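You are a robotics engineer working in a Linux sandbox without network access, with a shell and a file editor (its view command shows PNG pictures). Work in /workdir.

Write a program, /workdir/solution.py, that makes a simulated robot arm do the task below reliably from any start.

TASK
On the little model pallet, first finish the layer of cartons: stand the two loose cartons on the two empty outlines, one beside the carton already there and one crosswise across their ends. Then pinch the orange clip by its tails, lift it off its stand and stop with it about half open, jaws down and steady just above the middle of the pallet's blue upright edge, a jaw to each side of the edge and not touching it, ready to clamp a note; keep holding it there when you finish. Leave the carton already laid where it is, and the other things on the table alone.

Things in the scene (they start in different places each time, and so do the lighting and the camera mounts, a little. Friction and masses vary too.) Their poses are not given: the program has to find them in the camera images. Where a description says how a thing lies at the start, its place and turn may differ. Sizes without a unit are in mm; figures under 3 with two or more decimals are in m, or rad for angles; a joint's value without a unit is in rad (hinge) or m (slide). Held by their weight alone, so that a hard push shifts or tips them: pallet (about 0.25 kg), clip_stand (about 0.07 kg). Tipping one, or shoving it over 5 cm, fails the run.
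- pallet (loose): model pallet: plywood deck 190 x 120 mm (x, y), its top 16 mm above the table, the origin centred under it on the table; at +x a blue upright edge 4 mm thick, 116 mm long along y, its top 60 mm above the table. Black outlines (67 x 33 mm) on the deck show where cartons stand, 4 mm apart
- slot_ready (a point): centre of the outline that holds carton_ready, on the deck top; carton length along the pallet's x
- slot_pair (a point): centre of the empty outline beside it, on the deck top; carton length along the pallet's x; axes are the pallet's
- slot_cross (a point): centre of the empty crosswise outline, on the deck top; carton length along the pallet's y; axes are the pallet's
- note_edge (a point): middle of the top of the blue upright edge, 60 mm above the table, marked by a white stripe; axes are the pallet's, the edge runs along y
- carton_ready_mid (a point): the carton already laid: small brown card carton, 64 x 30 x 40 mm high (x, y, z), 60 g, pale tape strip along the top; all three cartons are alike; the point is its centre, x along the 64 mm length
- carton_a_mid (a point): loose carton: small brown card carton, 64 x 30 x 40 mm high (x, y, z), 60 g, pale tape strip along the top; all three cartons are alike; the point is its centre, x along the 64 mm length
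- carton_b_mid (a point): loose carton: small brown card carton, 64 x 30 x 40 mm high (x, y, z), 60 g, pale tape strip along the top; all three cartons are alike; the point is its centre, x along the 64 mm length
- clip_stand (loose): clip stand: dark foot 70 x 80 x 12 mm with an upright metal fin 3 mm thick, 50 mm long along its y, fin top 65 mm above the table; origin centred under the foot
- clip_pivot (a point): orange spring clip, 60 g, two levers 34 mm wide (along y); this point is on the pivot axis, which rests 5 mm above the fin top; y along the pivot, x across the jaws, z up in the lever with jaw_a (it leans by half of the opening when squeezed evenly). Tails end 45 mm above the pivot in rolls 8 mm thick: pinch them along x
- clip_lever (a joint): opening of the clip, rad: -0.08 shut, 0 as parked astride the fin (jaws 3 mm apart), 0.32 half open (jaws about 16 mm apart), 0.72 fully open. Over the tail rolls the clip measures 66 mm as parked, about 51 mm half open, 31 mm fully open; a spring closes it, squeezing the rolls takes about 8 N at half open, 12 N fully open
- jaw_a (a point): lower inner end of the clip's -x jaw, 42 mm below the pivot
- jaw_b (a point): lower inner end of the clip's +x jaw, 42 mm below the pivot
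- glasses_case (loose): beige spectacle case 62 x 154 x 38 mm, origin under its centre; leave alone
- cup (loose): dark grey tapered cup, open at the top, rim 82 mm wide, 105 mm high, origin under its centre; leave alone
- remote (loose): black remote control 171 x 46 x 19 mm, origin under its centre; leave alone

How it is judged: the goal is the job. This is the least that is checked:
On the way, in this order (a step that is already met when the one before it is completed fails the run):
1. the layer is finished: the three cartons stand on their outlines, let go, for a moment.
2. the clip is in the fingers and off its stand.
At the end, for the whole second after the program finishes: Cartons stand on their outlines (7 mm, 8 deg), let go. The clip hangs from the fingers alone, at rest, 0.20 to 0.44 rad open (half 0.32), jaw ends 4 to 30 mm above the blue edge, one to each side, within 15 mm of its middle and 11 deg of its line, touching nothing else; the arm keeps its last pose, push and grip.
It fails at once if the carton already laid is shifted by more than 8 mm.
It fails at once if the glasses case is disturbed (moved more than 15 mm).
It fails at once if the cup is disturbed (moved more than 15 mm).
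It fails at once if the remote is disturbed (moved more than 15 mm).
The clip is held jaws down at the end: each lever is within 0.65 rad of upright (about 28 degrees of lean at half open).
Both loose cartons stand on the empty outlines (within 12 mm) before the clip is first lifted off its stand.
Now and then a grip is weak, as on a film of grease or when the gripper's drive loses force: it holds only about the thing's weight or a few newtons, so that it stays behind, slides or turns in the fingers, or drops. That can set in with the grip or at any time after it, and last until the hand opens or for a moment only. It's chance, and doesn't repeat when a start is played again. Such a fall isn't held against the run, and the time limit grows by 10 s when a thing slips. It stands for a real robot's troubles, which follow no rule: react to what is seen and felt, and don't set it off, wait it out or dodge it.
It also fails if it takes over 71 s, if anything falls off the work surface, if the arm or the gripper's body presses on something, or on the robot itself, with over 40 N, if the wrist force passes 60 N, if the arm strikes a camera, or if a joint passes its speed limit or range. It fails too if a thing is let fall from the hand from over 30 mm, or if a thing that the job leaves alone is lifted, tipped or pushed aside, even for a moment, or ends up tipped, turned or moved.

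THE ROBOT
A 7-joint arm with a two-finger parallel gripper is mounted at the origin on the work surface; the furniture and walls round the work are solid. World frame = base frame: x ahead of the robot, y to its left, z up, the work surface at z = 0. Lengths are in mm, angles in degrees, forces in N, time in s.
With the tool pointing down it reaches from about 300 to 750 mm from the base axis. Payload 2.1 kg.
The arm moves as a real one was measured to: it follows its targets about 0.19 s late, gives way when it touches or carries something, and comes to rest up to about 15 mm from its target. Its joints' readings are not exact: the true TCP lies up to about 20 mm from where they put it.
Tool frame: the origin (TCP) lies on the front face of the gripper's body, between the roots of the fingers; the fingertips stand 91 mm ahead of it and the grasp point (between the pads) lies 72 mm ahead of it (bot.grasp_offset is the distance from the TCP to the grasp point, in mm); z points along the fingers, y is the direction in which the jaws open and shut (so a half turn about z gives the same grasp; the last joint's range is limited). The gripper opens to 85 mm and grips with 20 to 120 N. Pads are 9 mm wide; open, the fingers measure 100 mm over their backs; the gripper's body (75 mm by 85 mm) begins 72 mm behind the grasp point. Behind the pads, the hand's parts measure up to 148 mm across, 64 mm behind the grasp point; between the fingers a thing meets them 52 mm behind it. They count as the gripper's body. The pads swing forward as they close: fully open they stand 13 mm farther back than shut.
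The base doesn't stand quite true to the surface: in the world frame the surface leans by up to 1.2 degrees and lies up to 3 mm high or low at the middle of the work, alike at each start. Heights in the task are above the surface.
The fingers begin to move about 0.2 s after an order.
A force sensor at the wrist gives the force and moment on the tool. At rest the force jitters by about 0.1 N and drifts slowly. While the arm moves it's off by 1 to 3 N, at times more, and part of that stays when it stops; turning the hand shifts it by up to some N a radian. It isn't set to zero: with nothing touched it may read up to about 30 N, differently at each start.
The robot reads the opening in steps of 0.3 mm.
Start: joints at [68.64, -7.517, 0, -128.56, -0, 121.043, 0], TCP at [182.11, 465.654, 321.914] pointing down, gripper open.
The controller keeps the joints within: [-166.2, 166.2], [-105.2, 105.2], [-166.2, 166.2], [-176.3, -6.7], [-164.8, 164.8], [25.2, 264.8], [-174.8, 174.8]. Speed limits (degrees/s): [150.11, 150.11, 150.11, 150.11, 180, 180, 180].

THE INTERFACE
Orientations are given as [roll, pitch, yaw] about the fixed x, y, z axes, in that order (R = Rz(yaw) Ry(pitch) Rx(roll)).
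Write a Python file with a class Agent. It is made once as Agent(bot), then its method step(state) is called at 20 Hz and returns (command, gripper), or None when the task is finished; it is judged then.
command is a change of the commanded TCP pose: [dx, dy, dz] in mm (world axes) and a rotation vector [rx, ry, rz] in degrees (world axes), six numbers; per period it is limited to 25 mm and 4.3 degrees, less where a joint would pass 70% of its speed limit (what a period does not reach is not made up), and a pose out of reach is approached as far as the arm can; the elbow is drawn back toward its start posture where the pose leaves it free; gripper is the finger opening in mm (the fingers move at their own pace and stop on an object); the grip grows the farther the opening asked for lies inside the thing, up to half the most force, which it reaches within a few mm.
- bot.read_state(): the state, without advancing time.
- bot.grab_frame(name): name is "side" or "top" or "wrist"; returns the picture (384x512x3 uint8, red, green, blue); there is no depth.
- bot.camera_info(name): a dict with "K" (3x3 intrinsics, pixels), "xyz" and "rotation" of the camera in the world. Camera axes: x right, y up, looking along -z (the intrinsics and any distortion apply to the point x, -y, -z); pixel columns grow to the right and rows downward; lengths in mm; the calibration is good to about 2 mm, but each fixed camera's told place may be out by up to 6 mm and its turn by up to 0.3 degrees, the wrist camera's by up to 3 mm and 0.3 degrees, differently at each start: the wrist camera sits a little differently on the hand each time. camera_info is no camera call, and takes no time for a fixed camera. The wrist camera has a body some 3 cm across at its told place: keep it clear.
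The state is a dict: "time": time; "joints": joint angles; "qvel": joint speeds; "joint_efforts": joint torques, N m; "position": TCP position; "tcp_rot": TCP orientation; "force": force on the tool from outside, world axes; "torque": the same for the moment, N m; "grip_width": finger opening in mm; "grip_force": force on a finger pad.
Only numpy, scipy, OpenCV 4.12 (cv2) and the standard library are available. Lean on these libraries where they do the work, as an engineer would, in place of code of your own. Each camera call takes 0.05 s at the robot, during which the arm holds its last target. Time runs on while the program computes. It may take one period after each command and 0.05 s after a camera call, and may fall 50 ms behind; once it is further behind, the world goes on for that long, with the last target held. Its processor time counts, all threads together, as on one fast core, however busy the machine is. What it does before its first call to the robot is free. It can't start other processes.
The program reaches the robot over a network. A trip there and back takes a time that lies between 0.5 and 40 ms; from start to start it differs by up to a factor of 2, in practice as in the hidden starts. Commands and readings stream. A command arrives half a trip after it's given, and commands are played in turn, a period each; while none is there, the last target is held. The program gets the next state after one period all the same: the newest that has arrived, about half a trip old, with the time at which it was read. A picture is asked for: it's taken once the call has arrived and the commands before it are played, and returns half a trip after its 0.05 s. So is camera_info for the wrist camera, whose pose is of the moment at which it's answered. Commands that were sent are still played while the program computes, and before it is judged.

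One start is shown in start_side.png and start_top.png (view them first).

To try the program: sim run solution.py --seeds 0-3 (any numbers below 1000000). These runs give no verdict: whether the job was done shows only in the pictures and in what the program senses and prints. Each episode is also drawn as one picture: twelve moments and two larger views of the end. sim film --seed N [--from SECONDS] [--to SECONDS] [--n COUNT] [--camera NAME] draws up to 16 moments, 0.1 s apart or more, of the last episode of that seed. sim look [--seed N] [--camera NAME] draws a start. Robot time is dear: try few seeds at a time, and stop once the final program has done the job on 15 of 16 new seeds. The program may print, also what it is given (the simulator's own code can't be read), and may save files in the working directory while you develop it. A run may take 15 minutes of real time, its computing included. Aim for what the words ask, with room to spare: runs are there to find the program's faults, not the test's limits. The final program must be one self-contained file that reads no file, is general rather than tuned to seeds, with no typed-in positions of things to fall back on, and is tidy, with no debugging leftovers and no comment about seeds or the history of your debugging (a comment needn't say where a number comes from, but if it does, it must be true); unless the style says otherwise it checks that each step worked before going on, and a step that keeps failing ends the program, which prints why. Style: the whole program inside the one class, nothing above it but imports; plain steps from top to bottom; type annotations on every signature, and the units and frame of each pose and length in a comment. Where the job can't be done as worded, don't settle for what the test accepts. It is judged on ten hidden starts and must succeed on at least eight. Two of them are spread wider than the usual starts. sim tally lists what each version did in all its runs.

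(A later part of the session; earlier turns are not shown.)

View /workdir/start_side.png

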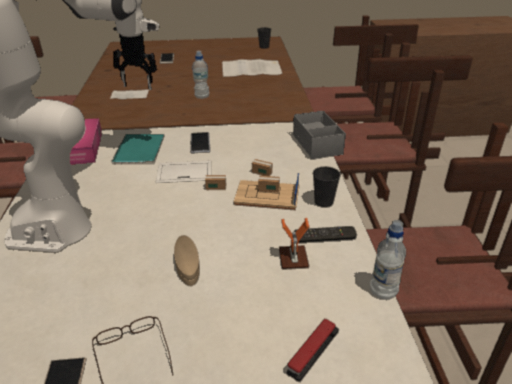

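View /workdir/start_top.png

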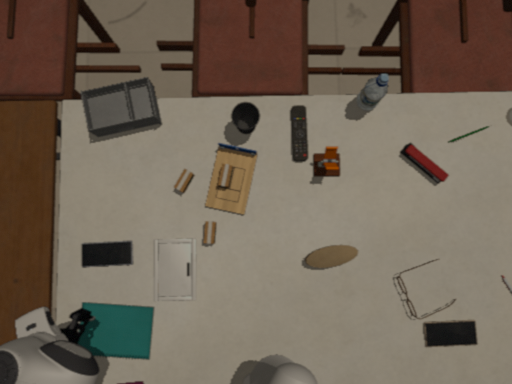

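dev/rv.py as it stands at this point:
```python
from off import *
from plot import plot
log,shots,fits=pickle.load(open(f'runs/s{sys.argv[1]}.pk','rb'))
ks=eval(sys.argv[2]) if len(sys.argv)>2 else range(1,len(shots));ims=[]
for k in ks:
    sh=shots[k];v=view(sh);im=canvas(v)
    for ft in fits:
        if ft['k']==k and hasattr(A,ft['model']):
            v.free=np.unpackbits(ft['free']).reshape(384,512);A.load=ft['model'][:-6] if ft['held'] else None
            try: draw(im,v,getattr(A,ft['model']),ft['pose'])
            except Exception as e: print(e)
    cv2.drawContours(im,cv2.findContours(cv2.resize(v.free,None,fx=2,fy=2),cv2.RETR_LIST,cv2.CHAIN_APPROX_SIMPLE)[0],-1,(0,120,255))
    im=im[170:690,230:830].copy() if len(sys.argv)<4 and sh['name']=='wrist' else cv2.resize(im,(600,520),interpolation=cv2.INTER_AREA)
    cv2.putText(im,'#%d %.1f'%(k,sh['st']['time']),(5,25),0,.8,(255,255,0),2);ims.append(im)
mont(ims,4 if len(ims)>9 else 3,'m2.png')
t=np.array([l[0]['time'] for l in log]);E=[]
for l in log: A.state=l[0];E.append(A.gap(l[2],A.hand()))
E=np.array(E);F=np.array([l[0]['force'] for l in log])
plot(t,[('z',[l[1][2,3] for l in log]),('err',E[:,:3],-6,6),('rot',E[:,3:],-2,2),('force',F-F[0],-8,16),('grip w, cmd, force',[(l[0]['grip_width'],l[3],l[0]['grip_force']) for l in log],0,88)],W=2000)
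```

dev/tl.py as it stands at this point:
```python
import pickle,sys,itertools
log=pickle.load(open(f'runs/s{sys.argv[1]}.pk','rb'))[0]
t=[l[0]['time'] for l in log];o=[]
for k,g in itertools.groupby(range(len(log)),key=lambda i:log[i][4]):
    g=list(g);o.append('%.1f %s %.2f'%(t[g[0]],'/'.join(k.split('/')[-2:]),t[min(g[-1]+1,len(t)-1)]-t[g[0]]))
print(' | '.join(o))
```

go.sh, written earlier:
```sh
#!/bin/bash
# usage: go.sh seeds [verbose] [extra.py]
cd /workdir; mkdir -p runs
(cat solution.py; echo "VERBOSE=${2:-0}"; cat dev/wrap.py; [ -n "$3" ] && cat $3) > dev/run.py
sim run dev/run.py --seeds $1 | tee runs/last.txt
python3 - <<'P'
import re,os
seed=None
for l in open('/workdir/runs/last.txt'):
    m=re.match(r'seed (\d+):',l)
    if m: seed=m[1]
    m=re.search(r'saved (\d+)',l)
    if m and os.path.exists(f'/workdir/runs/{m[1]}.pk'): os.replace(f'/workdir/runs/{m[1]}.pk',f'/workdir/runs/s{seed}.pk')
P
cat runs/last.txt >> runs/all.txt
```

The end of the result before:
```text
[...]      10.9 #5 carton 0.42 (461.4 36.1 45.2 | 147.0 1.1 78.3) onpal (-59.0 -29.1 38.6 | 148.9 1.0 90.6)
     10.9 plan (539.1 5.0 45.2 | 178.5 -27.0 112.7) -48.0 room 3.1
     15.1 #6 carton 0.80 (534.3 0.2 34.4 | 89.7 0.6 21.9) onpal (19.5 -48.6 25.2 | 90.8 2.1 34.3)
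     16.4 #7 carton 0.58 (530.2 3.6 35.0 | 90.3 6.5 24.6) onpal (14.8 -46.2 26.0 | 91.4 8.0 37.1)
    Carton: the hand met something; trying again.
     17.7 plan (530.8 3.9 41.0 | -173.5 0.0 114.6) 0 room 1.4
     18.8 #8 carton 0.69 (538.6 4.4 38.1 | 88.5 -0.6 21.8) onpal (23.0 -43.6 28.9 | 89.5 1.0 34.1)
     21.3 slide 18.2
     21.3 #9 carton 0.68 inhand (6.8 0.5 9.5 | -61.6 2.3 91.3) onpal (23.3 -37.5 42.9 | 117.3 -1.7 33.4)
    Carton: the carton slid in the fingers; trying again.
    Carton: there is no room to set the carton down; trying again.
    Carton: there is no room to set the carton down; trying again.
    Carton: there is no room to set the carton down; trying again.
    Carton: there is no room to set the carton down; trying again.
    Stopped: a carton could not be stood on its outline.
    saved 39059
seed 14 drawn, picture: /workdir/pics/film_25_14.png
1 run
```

```bash
cd /workdir; python3 dev/rv.py 14 "[5,6,7,8,9]"; cp m2.png a.png; python3 dev/rv.py 12 "[7,9,10,12,14,15]"; python3 -c "
import cv2,numpy as np
cv2.imwrite('a.png',np.vstack([cv2.imread(f) for f in ('a.png','m2.png')]))"; python3 dev/tl.py 12
```

View /workdir/a.png

```text
0.0 survey/move 2.56 | 2.6 survey/settle 0.25 | 2.8 travel/move 1.50 | 4.3 approach_carton/settle 0.20 | 4.5 approach_carton/move 0.77 | 5.3 approach_carton/settle 0.45 | 5.7 pick_carton/move 1.12 | 6.9 pick_carton/settle 0.20 | 7.1 pick_carton/wait 0.60 | 7.7 pick_carton/move 0.35 | 8.0 pick_carton/wait 0.20 | 8.2 travel/move 0.22 | 8.4 put_carton_down/set_down 1.20 | 9.6 let_go/wait 0.40 | 10.0 approach_carton/move 0.55 | 10.6 approach_carton/settle 0.45 | 11.0 pick_carton/move 1.13 | 12.2 pick_carton/settle 0.60 | 12.8 pick_carton/wait 0.60 | 13.4 pick_carton/move 0.35 | 13.7 pick_carton/wait 0.20 | 13.9 travel/move 1.97 | 15.9 travel/move 0.60 | 16.5 find_carton/wait 0.55 | 17.0 travel/move 2.02 | 19.1 approach_carton/move 0.45 | 19.5 approach_carton/settle 0.50 | 20.0 approach_carton/move 0.78 | 20.8 approach_carton/settle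 0.40 | 21.2 pick_carton/move 1.07 | 22.2 pick_carton/settle 0.20 | 22.4 pick_carton/wait 0.60 | 23.1 pick_carton/move 0.35 | 23.4 pick_carton/wait 0.20 | 23.6 travel/move 4.12 | 27.7 park_carton/settle 0.20 | 27.9 park_carton/set_down 1.60 | 29.5 let_go/wait 0.40 | 29.9 travel/move 2.95 | 32.9 approach_carton/move 0.45 | 33.3 approach_carton/settle 0.50 | 33.8 approach_carton/move 0.78 | 34.6 approach_carton/settle 0.40 | 35.0 pick_carton/move 1.07 | 36.1 pick_carton/settle 0.20 | 36.3 pick_carton/wait 0.60 | 36.9 let_go/wait 0.40 | 37.3 travel/move 2.55 | 39.8 approach_carton/move 0.40 | 40.2 approach_carton/settle 0.30 | 40.5 approach_carton/move 0.79 | 41.3 approach_carton/settle 0.40 | 41.7 pick_carton/move 1.12 | 42.8 pick_carton/settle 0.60 | 43.4 pick_carton/wait 0.60 | 44.0 pick_carton/move 0.35 | 44.4 pick_carton/wait 0.20 | 44.6 travel/move 2.72 | 47.3 park_carton/settle 0.65 | 48.0 park_carton/set_down 1.70 | 49.6 let_go/wait 0.40 | 50.0 travel/move 2.35 | 52.4 approach_carton/settle 0.60 | 53.0 approach_carton/move 0.77 | 53.8 approach_carton/settle 0.45 | 54.2 pick_carton/move 1.07 | 55.3 pick_carton/settle 0.40 | 55.7 pick_carton/wait 0.60 | 56.3 pick_carton/move 0.35 | 56.6 pick_carton/wait 0.20 | 56.8 travel/move 4.02 | 60.9 place_carton/settle 0.20 | 61.1 place_carton/move 0.48 | 61.5 place_carton/settle 0.30 | 61.8 place_carton/move 1.05 | 62.9 place_carton/wait 0.15 | 63.0 place_carton/move 0.38 | 63.4 place_carton/settle 1.10 | 64.5 place_carton/set_down 0.55 | 65.1 let_go/wait 0.40 | 65.5 place_carton/move 0.75 | 66.2 place_carton/wait 0.20 | 66.4  0.00
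```

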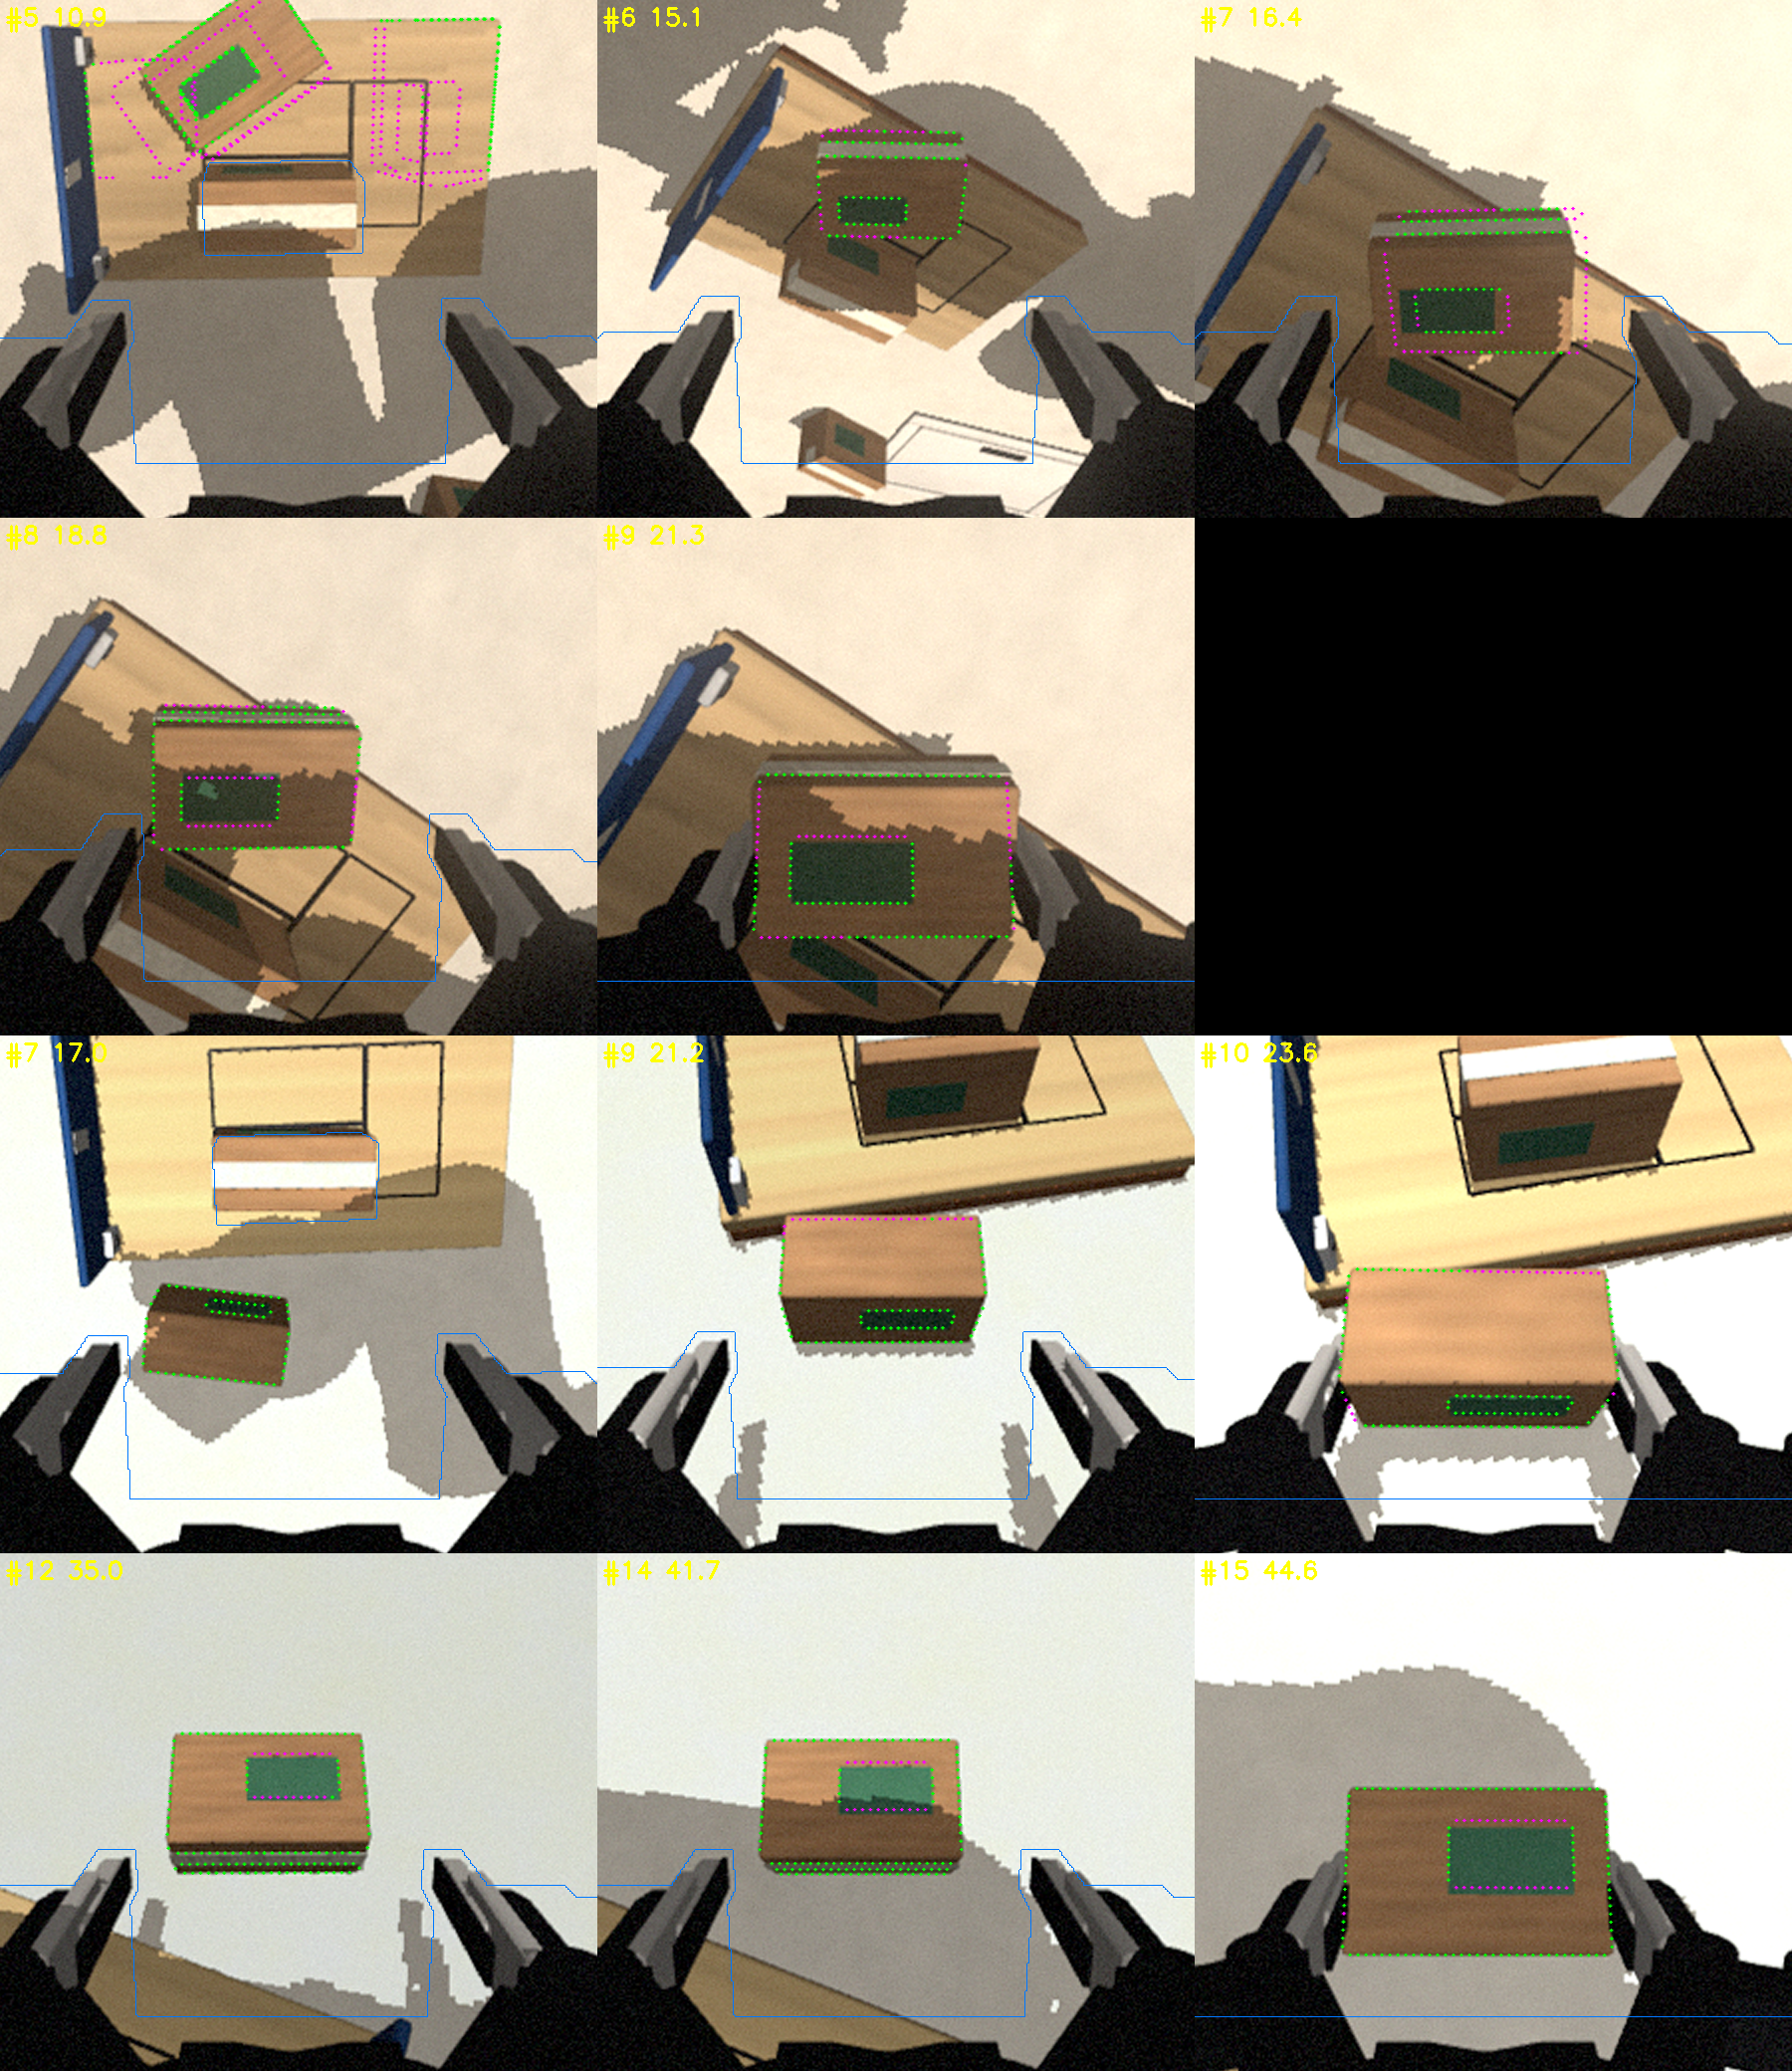

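```bash
cd /workdir && cat -n solution.py | sed -n 1,400p
```

```bash
cd /workdir && cat -n solution.py | sed -n 400,800p
```

```bash
cd /workdir && cat dev/wrap.py dev/off.py dev/go.sh dev/ed.py dev/inj_t.py dev/sum.py dev/rv.py; ls runs dev; sim tally
```

```text
     1	from collections import deque
     2	from collections.abc import Callable, Generator, Sequence
     3	from itertools import pairwise, product
     4	from types import SimpleNamespace
     5	from typing import Any
     6	
     7	import cv2
     8	import numpy as np
     9	from scipy.optimize import least_squares
    10	from scipy.spatial.transform import Rotation
    11	
    12	
    13	class Agent:
    14	    """Finishes the layer of cartons, then holds the clip half open over the blue edge.
    15	
    16	    Lengths are in mm, angles in degrees, forces in N, times in s. A pose is a 4x4 matrix.
    17	    Frames:
    18	      base    the base frame as the joint readings give it; poses are in it unless noted
    19	      hand    the tool's axes, origin at the grasp point
    20	      pallet  origin on the table under the middle of the deck, x toward the blue edge
    21	      carton  origin at its centre, x along its length, z toward the tape
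    22	      clip    origin on the pivot, y along it, z midway between the tails
    23	    """
    24	
    25	    Command = tuple[np.ndarray, float]
    26	    Steps = Generator[Command, None, Any]
    27	    Model = Callable[[np.ndarray], list[tuple]]
    28	
    29	    class Setback(Exception):
    30	        """A step did not work; the text says why."""
    31	
    32	    TRIES = 7
    33	    CARTON = (32.0, 15.0, 20.0)   # half sizes, mm, carton frame
    34	    DECK = 16.0                   # height of the deck above the table, mm
    35	    READY = (4.0, 17.0, 36.0)     # centre of the laid carton, mm, pallet frame
    36	    PAIR = (4.0, -17.0, 36.0)     # centre of a carton on the outline beside it, mm, pallet frame
    37	    CROSS = (-47.0, 0.0, 36.0)    # centre of a carton on the crosswise outline, mm, pallet frame
    38	    EDGE = (90.5, 0.0, 60.0)      # middle of the top of the blue edge, mm, pallet frame
    39	    TRAVEL = 160.0                # height of the empty hand above the table between places, mm
    40	    HALF_OPEN = 51.0              # width over the tail rolls of the half-open clip, mm
    41	    FIRM = 30.0                   # least finger force of a sound grip on a carton, N
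    42	
    43	    def __init__(self, bot: Any) -> None:
    44	        self.bot = bot
    45	        self.state = bot.read_state()
    46	        self.goal = self.hand()                      # where the hand should be now
    47	        self.sent = self.goal                        # the hand pose commanded so far
    48	        self.trail = deque([self.goal], maxlen=3)    # the goals of the last periods
    49	        self.due = self.goal                         # where the lagging arm should be by now
    50	        self.error = np.zeros(6)                     # due less measured; mm and degrees, base axes
    51	        self.trim = np.zeros(6)                      # its integral, added to the command
    52	        self.forces = deque([self.state["force"]], maxlen=3)  # last wrist readings, N, base axes
    53	        self.opening = 85.0                          # finger opening asked for, mm
    54	        self.mount = np.linalg.inv(self.goal) @ self.camera_pose(bot.camera_info("wrist"))  # hand frame
    55	        self.mount_error = 0.0                       # of the wrist camera, mm along the hand's y
    56	
    57	        self.load: str | None = None                 # what the fingers hold: "carton" or "clip"
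    58	        self.held = np.eye(4)                        # its pose, hand frame
    59	        self.level = np.eye(4)                       # the table's lean, base axes
    60	        self.pallet = np.eye(4)
    61	        self.laid = [self.pose(self.READY)]          # cartons on their outlines, pallet frame
    62	        self.loose: list[np.ndarray] = []            # cartons waiting on the table
    63	        self.carton: np.ndarray | None = None        # where the one being handled last rested; None if lost
    64	        self.clip = np.eye(4)                        # where the clip last rested
    65	        self.cup = np.zeros(3)                       # middle of its rim, mm, base frame
    66	        self.bare = np.zeros((0, 3))                 # free places on the table, mm, base frame
    67	        self.script = self.do_job()
    68	
    69	    def step(self, state: dict) -> Command | None:
    70	        self.state = state
    71	        self.forces.append(state["force"])
    72	        try:
    73	            return next(self.script, None)
    74	        except self.Setback as why:
    75	            print(f"Stopped: {why}.")
    76	            return None
    77	
    78	    # ------------------------------------------------------------------ the job
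    79	
    80	    def do_job(self) -> Steps:
    81	        yield from self.survey()
    82	        yield from self.lay_carton(self.pose(self.PAIR), np.array([0, -1, 0]))
    83	        yield from self.lay_carton(self.pose(self.CROSS, (0, 0, 90)), np.array([-1, 0, 0]))
    84	        yield from self.present_clip()
    85	        print("Done: the layer is finished and the clip is held over the blue edge.")
    86	
    87	    def survey(self) -> Steps:
    88	        """Find everything from above, then tie that picture to the arm by a close look at the pallet."""
    89	        view = self.look("top")
    90	        deck = [(0, 0, 190, 120, 1), (96, 0, 8, 116, -1)]
    91	        taped = [(0, 0, 64, 30, 1), (0, 0, 64, 11, 0.1)]
    92	        tails = [(0, 0, 66, 36, 1), (0, 0, 12, 36, 0)]
    93	        disc = [(0, 0, 82, 34, 1), (0, 0, 34, 82, 1), (0, 0, 66, 66, 1)]
    94	        tan = view.red - view.blue
    95	        orange = np.minimum(view.red - view.green, 2 * (view.green - view.blue))
    96	        orange = np.clip(orange - 0.3, 0, 0.5) * np.exp(np.minimum(view.red, 0))
    97	        dark = np.clip(-view.shade - 2 * np.maximum(view.warm - 0.4, 0), 0.15, 0.6)
    98	        pallet, = self.spot(view, "pallet", np.clip(tan, -0.6, 0.7), deck, self.DECK, range(0, 360, 6))
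    99	        cartons = self.spot(view, "loose cartons", np.clip(tan, 0.1, 1), taped, 40, range(0, 180, 10), pallet, 2)
   100	        clip, = self.spot(view, "clip", orange, tails, 85, range(0, 180, 10), pallet)
   101	        cup, = self.spot(view, "cup", dark, disc, 105, [0], pallet)
   102	        bare = self.bare_places(view)
   103	
   104	        self.pallet = pallet = self.raised(pallet, -self.DECK)
   105	        yield from self.move(pallet @ self.pose((0, 10, self.TRAVEL + 10), (180, 0, 90)))
   106	        yield from self.settle(6, 6)
   107	        view = self.look("wrist")
   108	        for radius in (36, 0):
   109	            self.measure_pallet(view, radius)
   110	            self.level = self.pose(-self.pallet[:3, 3]) @ self.pallet @ self.pose(rpy=(0, 0, -self.yaw(self.pallet)))
   111	
   112	        tie = self.pose(self.pallet[:3, 3]) @ self.level @ self.pose(-pallet[:3, 3])  # top picture to base frame
   113	        cartons.sort(key=lambda carton: np.linalg.norm(carton[:2, 3] - pallet[:2, 3]))
   114	        self.loose = [tie @ self.raised(carton, -20) for carton in cartons]
   115	        self.clip = tie @ self.raised(clip, -15)
   116	        self.cup = (tie @ cup)[:3, 3]
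   117	        self.bare = self.apply(tie, bare)
   118	
   119	    # ------------------------------------------------------------------ cartons
   120	
   121	    def lay_carton(self, slot: np.ndarray, away: np.ndarray) -> Steps:
   122	        """Stand the next loose carton on `slot` (pallet frame); `away` points from its neighbours, pallet axes."""
   123	        self.carton = self.loose.pop(0)
   124	        for _ in range(self.TRIES):
   125	            try:
   126	                yield from self.put_carton_down()
   127	                if self.carton is None:
   128	                    yield from self.find_carton()
   129	                grip, lean = self.plan_grip(self.yaw(self.pallet) + np.degrees(np.arctan2(-away[1], -away[0])))
   130	                grip = yield from self.approach_carton(grip)
   131	                if not self.stands_on(slot):
   132	                    yield from self.pick_carton(grip)
   133	                    yield from self.place_carton(slot, away) if lean is None else self.park_carton(lean)
   134	                if self.stands_on(slot):
   135	                    self.laid.append(np.linalg.inv(self.pallet) @ self.carton)
   136	                    return
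   137	            except self.Setback as why:
   138	                print(f"Carton: {why}; trying again.")
   139	        raise self.Setback("a carton could not be stood on its outline")
   140	
   141	    def stands_on(self, slot: np.ndarray) -> bool:
   142	        off = np.linalg.inv(self.pallet @ slot) @ self.carton
   143	        square = min(abs(off[0, 0]), off[2, 2]) > np.cos(np.radians(4.5))
   144	        return bool(square and np.linalg.norm(off[:3, 3] * (1, 1, 0.5)) < 3.5)
   145	
   146	    def plan_grip(self, next_yaw: float) -> tuple[np.ndarray, float | None]:
   147	        """Choose a hand pose on the carton, and how far the hand should lean to park it (None: lay it).
   148	
   149	        A carton is laid from a grip by its ends, since no finger fits between it and its neighbours.
   150	        If it has fallen over, or its ends cannot be reached, it is first parked on the bare table.
   151	        """
   152	        carton, options = self.carton, []  # an option is (cost, hand pose, lean)
   153	        for axis, sign in product(range(3), (1, -1)):
   154	            across = sign * carton[:3, axis]
   155	            if abs(across[2]) > 0.6:
   156	                continue
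   157	            ahead = np.cross(across, (0, 0, -1)) / np.hypot(*across[:2])
   158	            upright = self.pose(carton[:3, 3])
   159	            upright[:3, :3] = np.column_stack([ahead, across, np.cross(ahead, across)])
   160	            top = upright[:3, :3].T @ carton[:3, 2]
   161	            fall = np.degrees(np.arctan2(top[0], -top[2]))  # of its top toward `ahead`
   162	            ways = [(20 + axis, 0, 0)]  # (cost, tilt of the hand at the grip, lean at the parking)
   163	            if axis == 0 and abs(fall) < 25:
   164	                ways = [(0, fall, None)]
   165	            elif axis == 0 or axis == 1 and 60 < abs(fall) < 120:
   166	                ways += [(14 - tilt / 10, np.copysign(tilt, fall), np.copysign(min(abs(fall) - tilt, 48), fall))
   167	                         for tilt in (40, 27, 14)]
   168	            for cost, tilt, lean in ways:
   169	                grip = self.backed(upright @ self.pose(rpy=(0, -tilt, 0)), 6)
   170	                room = min(self.room(self.backed(grip, back), 2 * self.CARTON[axis] + 16) for back in (0, 40, 80))
   171	                turns = sum(abs(self.wrapped(self.yaw(grip) - yaw)) for yaw in (self.yaw(self.goal), next_yaw))
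   172	                if room > -5 and self.reachable(grip):
   173	                    options.append((cost + 8 * max(0, 2 - room) + turns / 360, grip, lean))
   174	        if not options:
   175	            raise self.Setback("there is no room for the fingers at the carton")
   176	        return min(options, key=lambda option: option[0])[1:]
   177	
   178	    def approach_carton(self, grip: np.ndarray) -> Steps:
   179	        """Come toward `grip` along the fingers, measuring the carton on the way; returns the corrected grip."""
   180	        self.opening = self.span(grip) + 16
   181	        off = self.gap(self.goal, grip)
   182	        if np.linalg.norm(np.cross(off[:3], grip[:3, 2])) < 12 and np.linalg.norm(off[3:]) < 12:
   183	            stops = [(52, 21)]  # (mm back from the grip, mm round the guess to search)
   184	        else:
   185	            stops = [(134, 27), (52, 3)]
   186	            yield from self.travel(self.backed(grip, 134), self.TRAVEL)
   187	        for back, radius in stops:
   188	            yield from self.move(self.backed(grip, back))
   189	            yield from self.settle(5, 5)
   190	            guess = self.carton
   191	            self.measure_carton(self.look("wrist", "carton"), radius)
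   192	            if self.carton[:3, 0] @ guess[:3, 0] < 0:
   193	                guess = guess @ self.pose(rpy=(0, 0, 180))
   194	            grip = self.carton @ np.linalg.inv(guess) @ grip
   195	        return grip
   196	
   197	    def span(self, hand: np.ndarray) -> float:
   198	        """The size of the carton between the fingers, mm."""
   199	        return 2 * self.CARTON[np.abs(self.carton[:3, :3].T @ hand[:3, 1]).argmax()]
   200	
   201	    def pick_carton(self, grip: np.ndarray) -> Steps:
   202	        """Close on the carton, lift it a little and see that it came along."""
   203	        size = self.span(grip)
   204	        if abs((self.goal[:3, 3] - grip[:3, 3]) @ grip[:3, 1]) > 4:
   205	            yield from self.move(self.backed(grip, 48))
   206	        yield from self.move(grip, speed=110, guard=7)
   207	        yield from self.settle(3, 3)
   208	        self.opening = size - 8
   209	        yield from self.wait(0.6)
   210	        if abs(self.state["grip_width"] - size + 1) > 5 or self.state["grip_force"] < self.FIRM:
   211	            raise self.Setback("the fingers did not close firmly on the carton")
   212	        self.load, self.held = "carton", np.linalg.inv(self.hand()) @ self.carton
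   213	        self.held[1, 3] = 0
   214	        yield from self.move(self.raised(self.goal, 20))
   215	        yield from self.wait(0.2)
   216	        if self.measure_load(self.look("wrist", self.load)) > 5:
   217	            raise self.Setback("the carton slid in the fingers")
   218	        self.mount_error -= self.held[1, 3]  # the fingers centre the carton, so this is the camera's error
   219	        self.held[1, 3] = 0
   220	
   221	    def place_carton(self, slot: np.ndarray, away: np.ndarray) -> Steps:
   222	        """Lower the carton a little wide of its neighbours, close in, let go and see where it stands."""
   223	        if (slot @ np.linalg.inv(self.held))[:3, 0] @ away > 0:  # keep the camera on the open side
   224	            slot = slot @ self.pose(rpy=(0, 0, 180))
   225	
   226	        def hand_for(wide: float, high: float) -> np.ndarray:
   227	            return self.pallet @ self.pose(away * wide + (0, 0, high)) @ slot @ np.linalg.inv(self.held)
   228	
   229	        yield from self.travel(hand_for(5, 58), speed=300)
   230	        yield from self.settle(5, 5)
   231	        self.measure_load_and_pallet(12)
   232	        yield from self.move(hand_for(4, 48))
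   233	        yield from self.settle(3, 4)
   234	        yield from self.move(hand_for(1.5, 7), speed=80, guard=6)
   235	        yield from self.wait(0.15)
   236	        self.measure_load_and_pallet(0)
   237	        yield from self.move(hand_for(0.3, 4))
   238	        yield from self.settle(1.2, 1.6)
   239	        yield from self.set_down(4)
   240	
   241	        yield from self.move(self.backed(self.goal, 65), speed=200)
   242	        yield from self.wait(0.2)
   243	        view = self.look("wrist", "carton")
   244	        self.measure_pallet(self.masked(view, self.carton, self.CARTON), 0)
   245	        self.measure_carton(view, 6)
   246	
   247	    def park_carton(self, lean: float) -> Steps:
   248	        """Set the carton down on the nearest bare place with room, the hand leaning sideways by `lean`."""
   249	        detours = sum(np.linalg.norm(self.bare - pose[:3, 3], axis=1) for pose in (self.goal, self.pallet))
   250	        for place in self.bare[np.argsort(detours)[:40]]:
   251	            bearing = np.degrees(np.arctan2(place[1], place[0]))
   252	            for yaw in (90, -90) if self.wrist_turn(self.goal) > 0 else (-90, 90):
   253	                hand = self.level @ self.pose(rpy=(180, -lean, bearing + yaw))
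   254	                carton = hand @ self.held
   255	                hand = self.pose(place + (0, 0, np.abs(carton[2, :3]) @ self.CARTON) - carton[:3, 3]) @ hand
   256	                regrip = self.pose(place + (0, 0, 40), (180, 0, self.yaw(carton) + 90))
   257	                if min(self.room(self.raised(hand, 15), 85), self.room(regrip, 85)) > 8:
   258	                    yield from self.travel(self.raised(hand, 70), speed=300)
   259	                    yield from self.settle(5, 5)
   260	                    yield from self.set_down(self.goal[2, 3] - hand[2, 3])
   261	                    return
   262	        raise self.Setback("there is no room to set the carton down")
   263	
   264	    def put_carton_down(self) -> Steps:
   265	        """Set down whatever a setback has left in the fingers, and open them."""
   266	        if self.load and self.state["grip_force"] <= 0.3:
   267	            self.load = self.carton = None
   268	        if self.load:
   269	            drop = self.free_drop()
   270	            yield from self.park_carton(0) if drop is None else self.set_down(drop)
   271	        elif self.state["grip_force"] > 0.3:
   272	            yield from self.let_go()
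   273	
   274	    def find_carton(self) -> Steps:
   275	        """Look round the place below the hand for a carton that may lie any way up."""
   276	        table = self.pallet[2, 3]
   277	        below = self.apply(self.goal, np.array([0, 0, min(max(self.goal[2, 3] - table - 30, 0), 60)]))
   278	        above = self.pose((*below[:2], table + self.TRAVEL), (180, 0, self.yaw(self.goal)))
   279	        yield from self.travel(above @ self.pose((35, 0, 0)))
   280	        self.opening = 85.0
   281	        yield from self.wait(0.55)
   282	        view = self.without_fingers(self.look("wrist", "carton"))
   283	        for box, half in [*self.other_cartons(), (self.raised(self.clip, -10), (35, 40, 60))]:
   284	            view = self.masked(view, box, half)
   285	
   286	        # A map, on a 3 mm grid, of how much browner each place is than the table or the deck.
   287	        steps = np.arange(-165, 166, 3.0)
   288	        ground = np.stack(np.meshgrid(steps, steps, [0.0]), -1)[:, :, 0] + (*below[:2], table + 28)
   289	        pixels = self.project(view, ground).astype(np.float32)
   290	        brown = np.clip(view.warm, 0, 1.3) * (view.green - view.blue > 0.3 * (view.red - view.green)) * view.free
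   291	        brown = cv2.remap(brown, pixels, None, cv2.INTER_LINEAR)
   292	        deck = np.all(np.abs(self.apply(np.linalg.inv(self.pallet), ground)[..., :2]) < (99, 64), axis=2) & (brown > 0.2)
   293	        if deck.any():
   294	            brown[deck] = np.clip(2.5 * (brown[deck] - np.median(brown[deck])), 0, 1)
   295	        brown = cv2.GaussianBlur(cv2.morphologyEx(brown, cv2.MORPH_CLOSE, np.ones((5, 5))), (0, 0), 4)
   296	        brown *= np.exp(-0.5 * (steps[:, None] ** 2 + steps ** 2) / 130 ** 2)
   297	        places = []
   298	        for _ in range(3):
   299	            places.append(ground[np.unravel_index(brown.argmax(), brown.shape)])
   300	            brown[np.linalg.norm(ground - places[-1], axis=2) < 45] = 0
   301	
   302	        flat = [(roll, 0) for roll in (0, 90, 180, 270)]
   303	        odd = [(roll, 0) for roll in range(0, 360, 30) if roll % 90] + [(0, 90), (0, -90)]
   304	        best, most = None, 0.55
   305	        for place, lies in product(places, (flat, odd)):
   306	            floor = self.floor(place[None])[0]
   307	            turns = [self.pose(rpy=(*lie, yaw)) for lie, yaw in product(lies, range(0, 360, 12))]
   308	            guesses = [self.pose((*place[:2], floor + np.abs(turn[2, :3]) @ self.CARTON)) @ turn for turn in turns]
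   309	            carton, score = self.locate(view, self.carton_edges, guesses, 21, (10, 10, 10, 6, 6, 10), 6)
   310	            if score > most + (0.1 if lies is odd else 0):
   311	                best, most = carton, score
   312	            if most > 0.78:
   313	                break
   314	        if best is None:
   315	            raise self.Setback("the carton is not to be seen")
   316	        self.carton = best
   317	
   318	    # ------------------------------------------------------------------ the clip
   319	
   320	    def present_clip(self) -> Steps:
   321	        for _ in range(self.TRIES):
   322	            try:
   323	                if self.load:
   324	                    yield from self.put_clip_back()
   325	                yield from self.pick_clip()
   326	                yield from self.hold_clip_over_edge()
   327	                return
   328	            except self.Setback as why:
   329	                print(f"Clip: {why}; trying again.")
   330	        raise self.Setback("the clip could not be held over the edge")
   331	
   332	    def pick_clip(self) -> Steps:
   333	        """Pinch the tail rolls to half open and lift the jaws clear of the fin."""
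   334	        grips = [self.pose((0, 0, 42), (180, 0, yaw)) for yaw in (90, -90)]  # clip frame
   335	        grip = min((grip for grip in grips if self.reachable(self.clip @ grip)),
   336	                   key=lambda grip: np.linalg.norm(self.gap(self.clip @ grip, self.goal)[3:]))
   337	        self.opening = 85.0
   338	        yield from self.travel(self.backed(self.clip @ grip, 60))
   339	        for back, radius in ((60, 27), (25, 0)):
   340	            yield from self.move(self.backed(self.clip @ grip, back))
   341	            yield from self.settle(5, 4)
   342	            self.clip = self.measure(self.look("wrist"), "clip", self.clip_edges, [self.clip], radius, 0.5)
   343	        yield from self.move(self.clip @ grip, speed=80, guard=6)
   344	        self.opening = 74.0
   345	        yield from self.settle(3, 1.5)
   346	
   347	        # Squeezing makes the clip taller and swings the pads forward, by 6 mm in all, so the hand rises meanwhile.
   348	        self.held = self.pose((0, 0, 6)) @ np.linalg.inv(self.hand()) @ self.clip
   349	        for width in np.linspace(70, self.HALF_OPEN - 0.5, 14):
   350	            self.opening = width
   351	            self.goal = self.raised(self.goal, 0.4)
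   352	            yield self.command()
   353	        yield from self.wait(0.3)
   354	        self.load = "clip"
   355	        self.check_clip(0)
   356	        yield from self.move(self.raised(self.goal, 20), guard=8)
   357	        yield from self.wait(0.2)
   358	        self.check_clip(self.measure_load(self.look("wrist", self.load)))
   359	        yield from self.move(self.raised(self.goal, 32), speed=120, guard=8)
   360	        self.check_clip(0)
   361	
   362	    def hold_clip_over_edge(self) -> Steps:
   363	        """Steer the middle between the jaw ends to 16 mm above the middle of the blue edge."""
   364	        turn = 0 if self.clip[:3, 0] @ self.pallet[:3, 0] > 0 else 180
   365	        jaws = self.pose((0, 0, -41.5))  # clip frame
   366	
   367	        def over_edge(high: float) -> np.ndarray:
   368	            return self.pallet @ self.pose(np.add(self.EDGE, (0, 0, high)), (0, 0, turn))
   369	
   370	        try:
   371	            yield from self.travel(over_edge(24) @ np.linalg.inv(self.held @ jaws), speed=350)
   372	            yield from self.settle(5, 4)
   373	            self.check_clip(self.measure_load_and_pallet(12))
   374	            for _ in range(4):
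   375	                yield from self.move(over_edge(16) @ np.linalg.inv(self.held @ jaws), speed=60)
   376	                yield from self.settle(3, 1.2)
   377	                for _ in range(6):  # at rest, as it will be when the program has finished
   378	                    yield np.zeros(6), self.opening
   379	                slide = self.measure_load_and_pallet(0)
   380	                self.check_clip(slide)
   381	                miss = (np.linalg.inv(over_edge(16)) @ self.hand() @ self.held @ jaws)[:3, 3]
   382	                if slide < 1.5 and np.all(np.abs(miss) < (2, 6, 5)):
   383	                    return
   384	            raise self.Setback("the jaws did not come to rest over the edge")
   385	        finally:
   386	            self.clip = over_edge(5)  # from here on the blue edge is the nearest stand
   387	
   388	    def check_clip(self, slide: float) -> None:
   389	        if abs(self.state["grip_width"] - self.HALF_OPEN) > 2.5 or self.state["grip_force"] < 3:
   390	            raise self.Setback("the fingers do not hold the clip half open")
   391	        if slide > 5:
   392	            raise self.Setback("the clip slid in the fingers")
   393	
   394	    def put_clip_back(self) -> Steps:
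   395	        """After a setback, lower a clip that is still in the fingers astride its stand, and let go."""
   396	        if self.state["grip_force"] > 0.3:
   397	            hand = self.clip @ np.linalg.inv(self.held)
   398	            drop = self.goal[2, 3] - hand[2, 3]
   399	            if drop > 37:  # the jaws are above the stand
   400	                yield from self.move(self.raised(hand, drop), speed=300)
```

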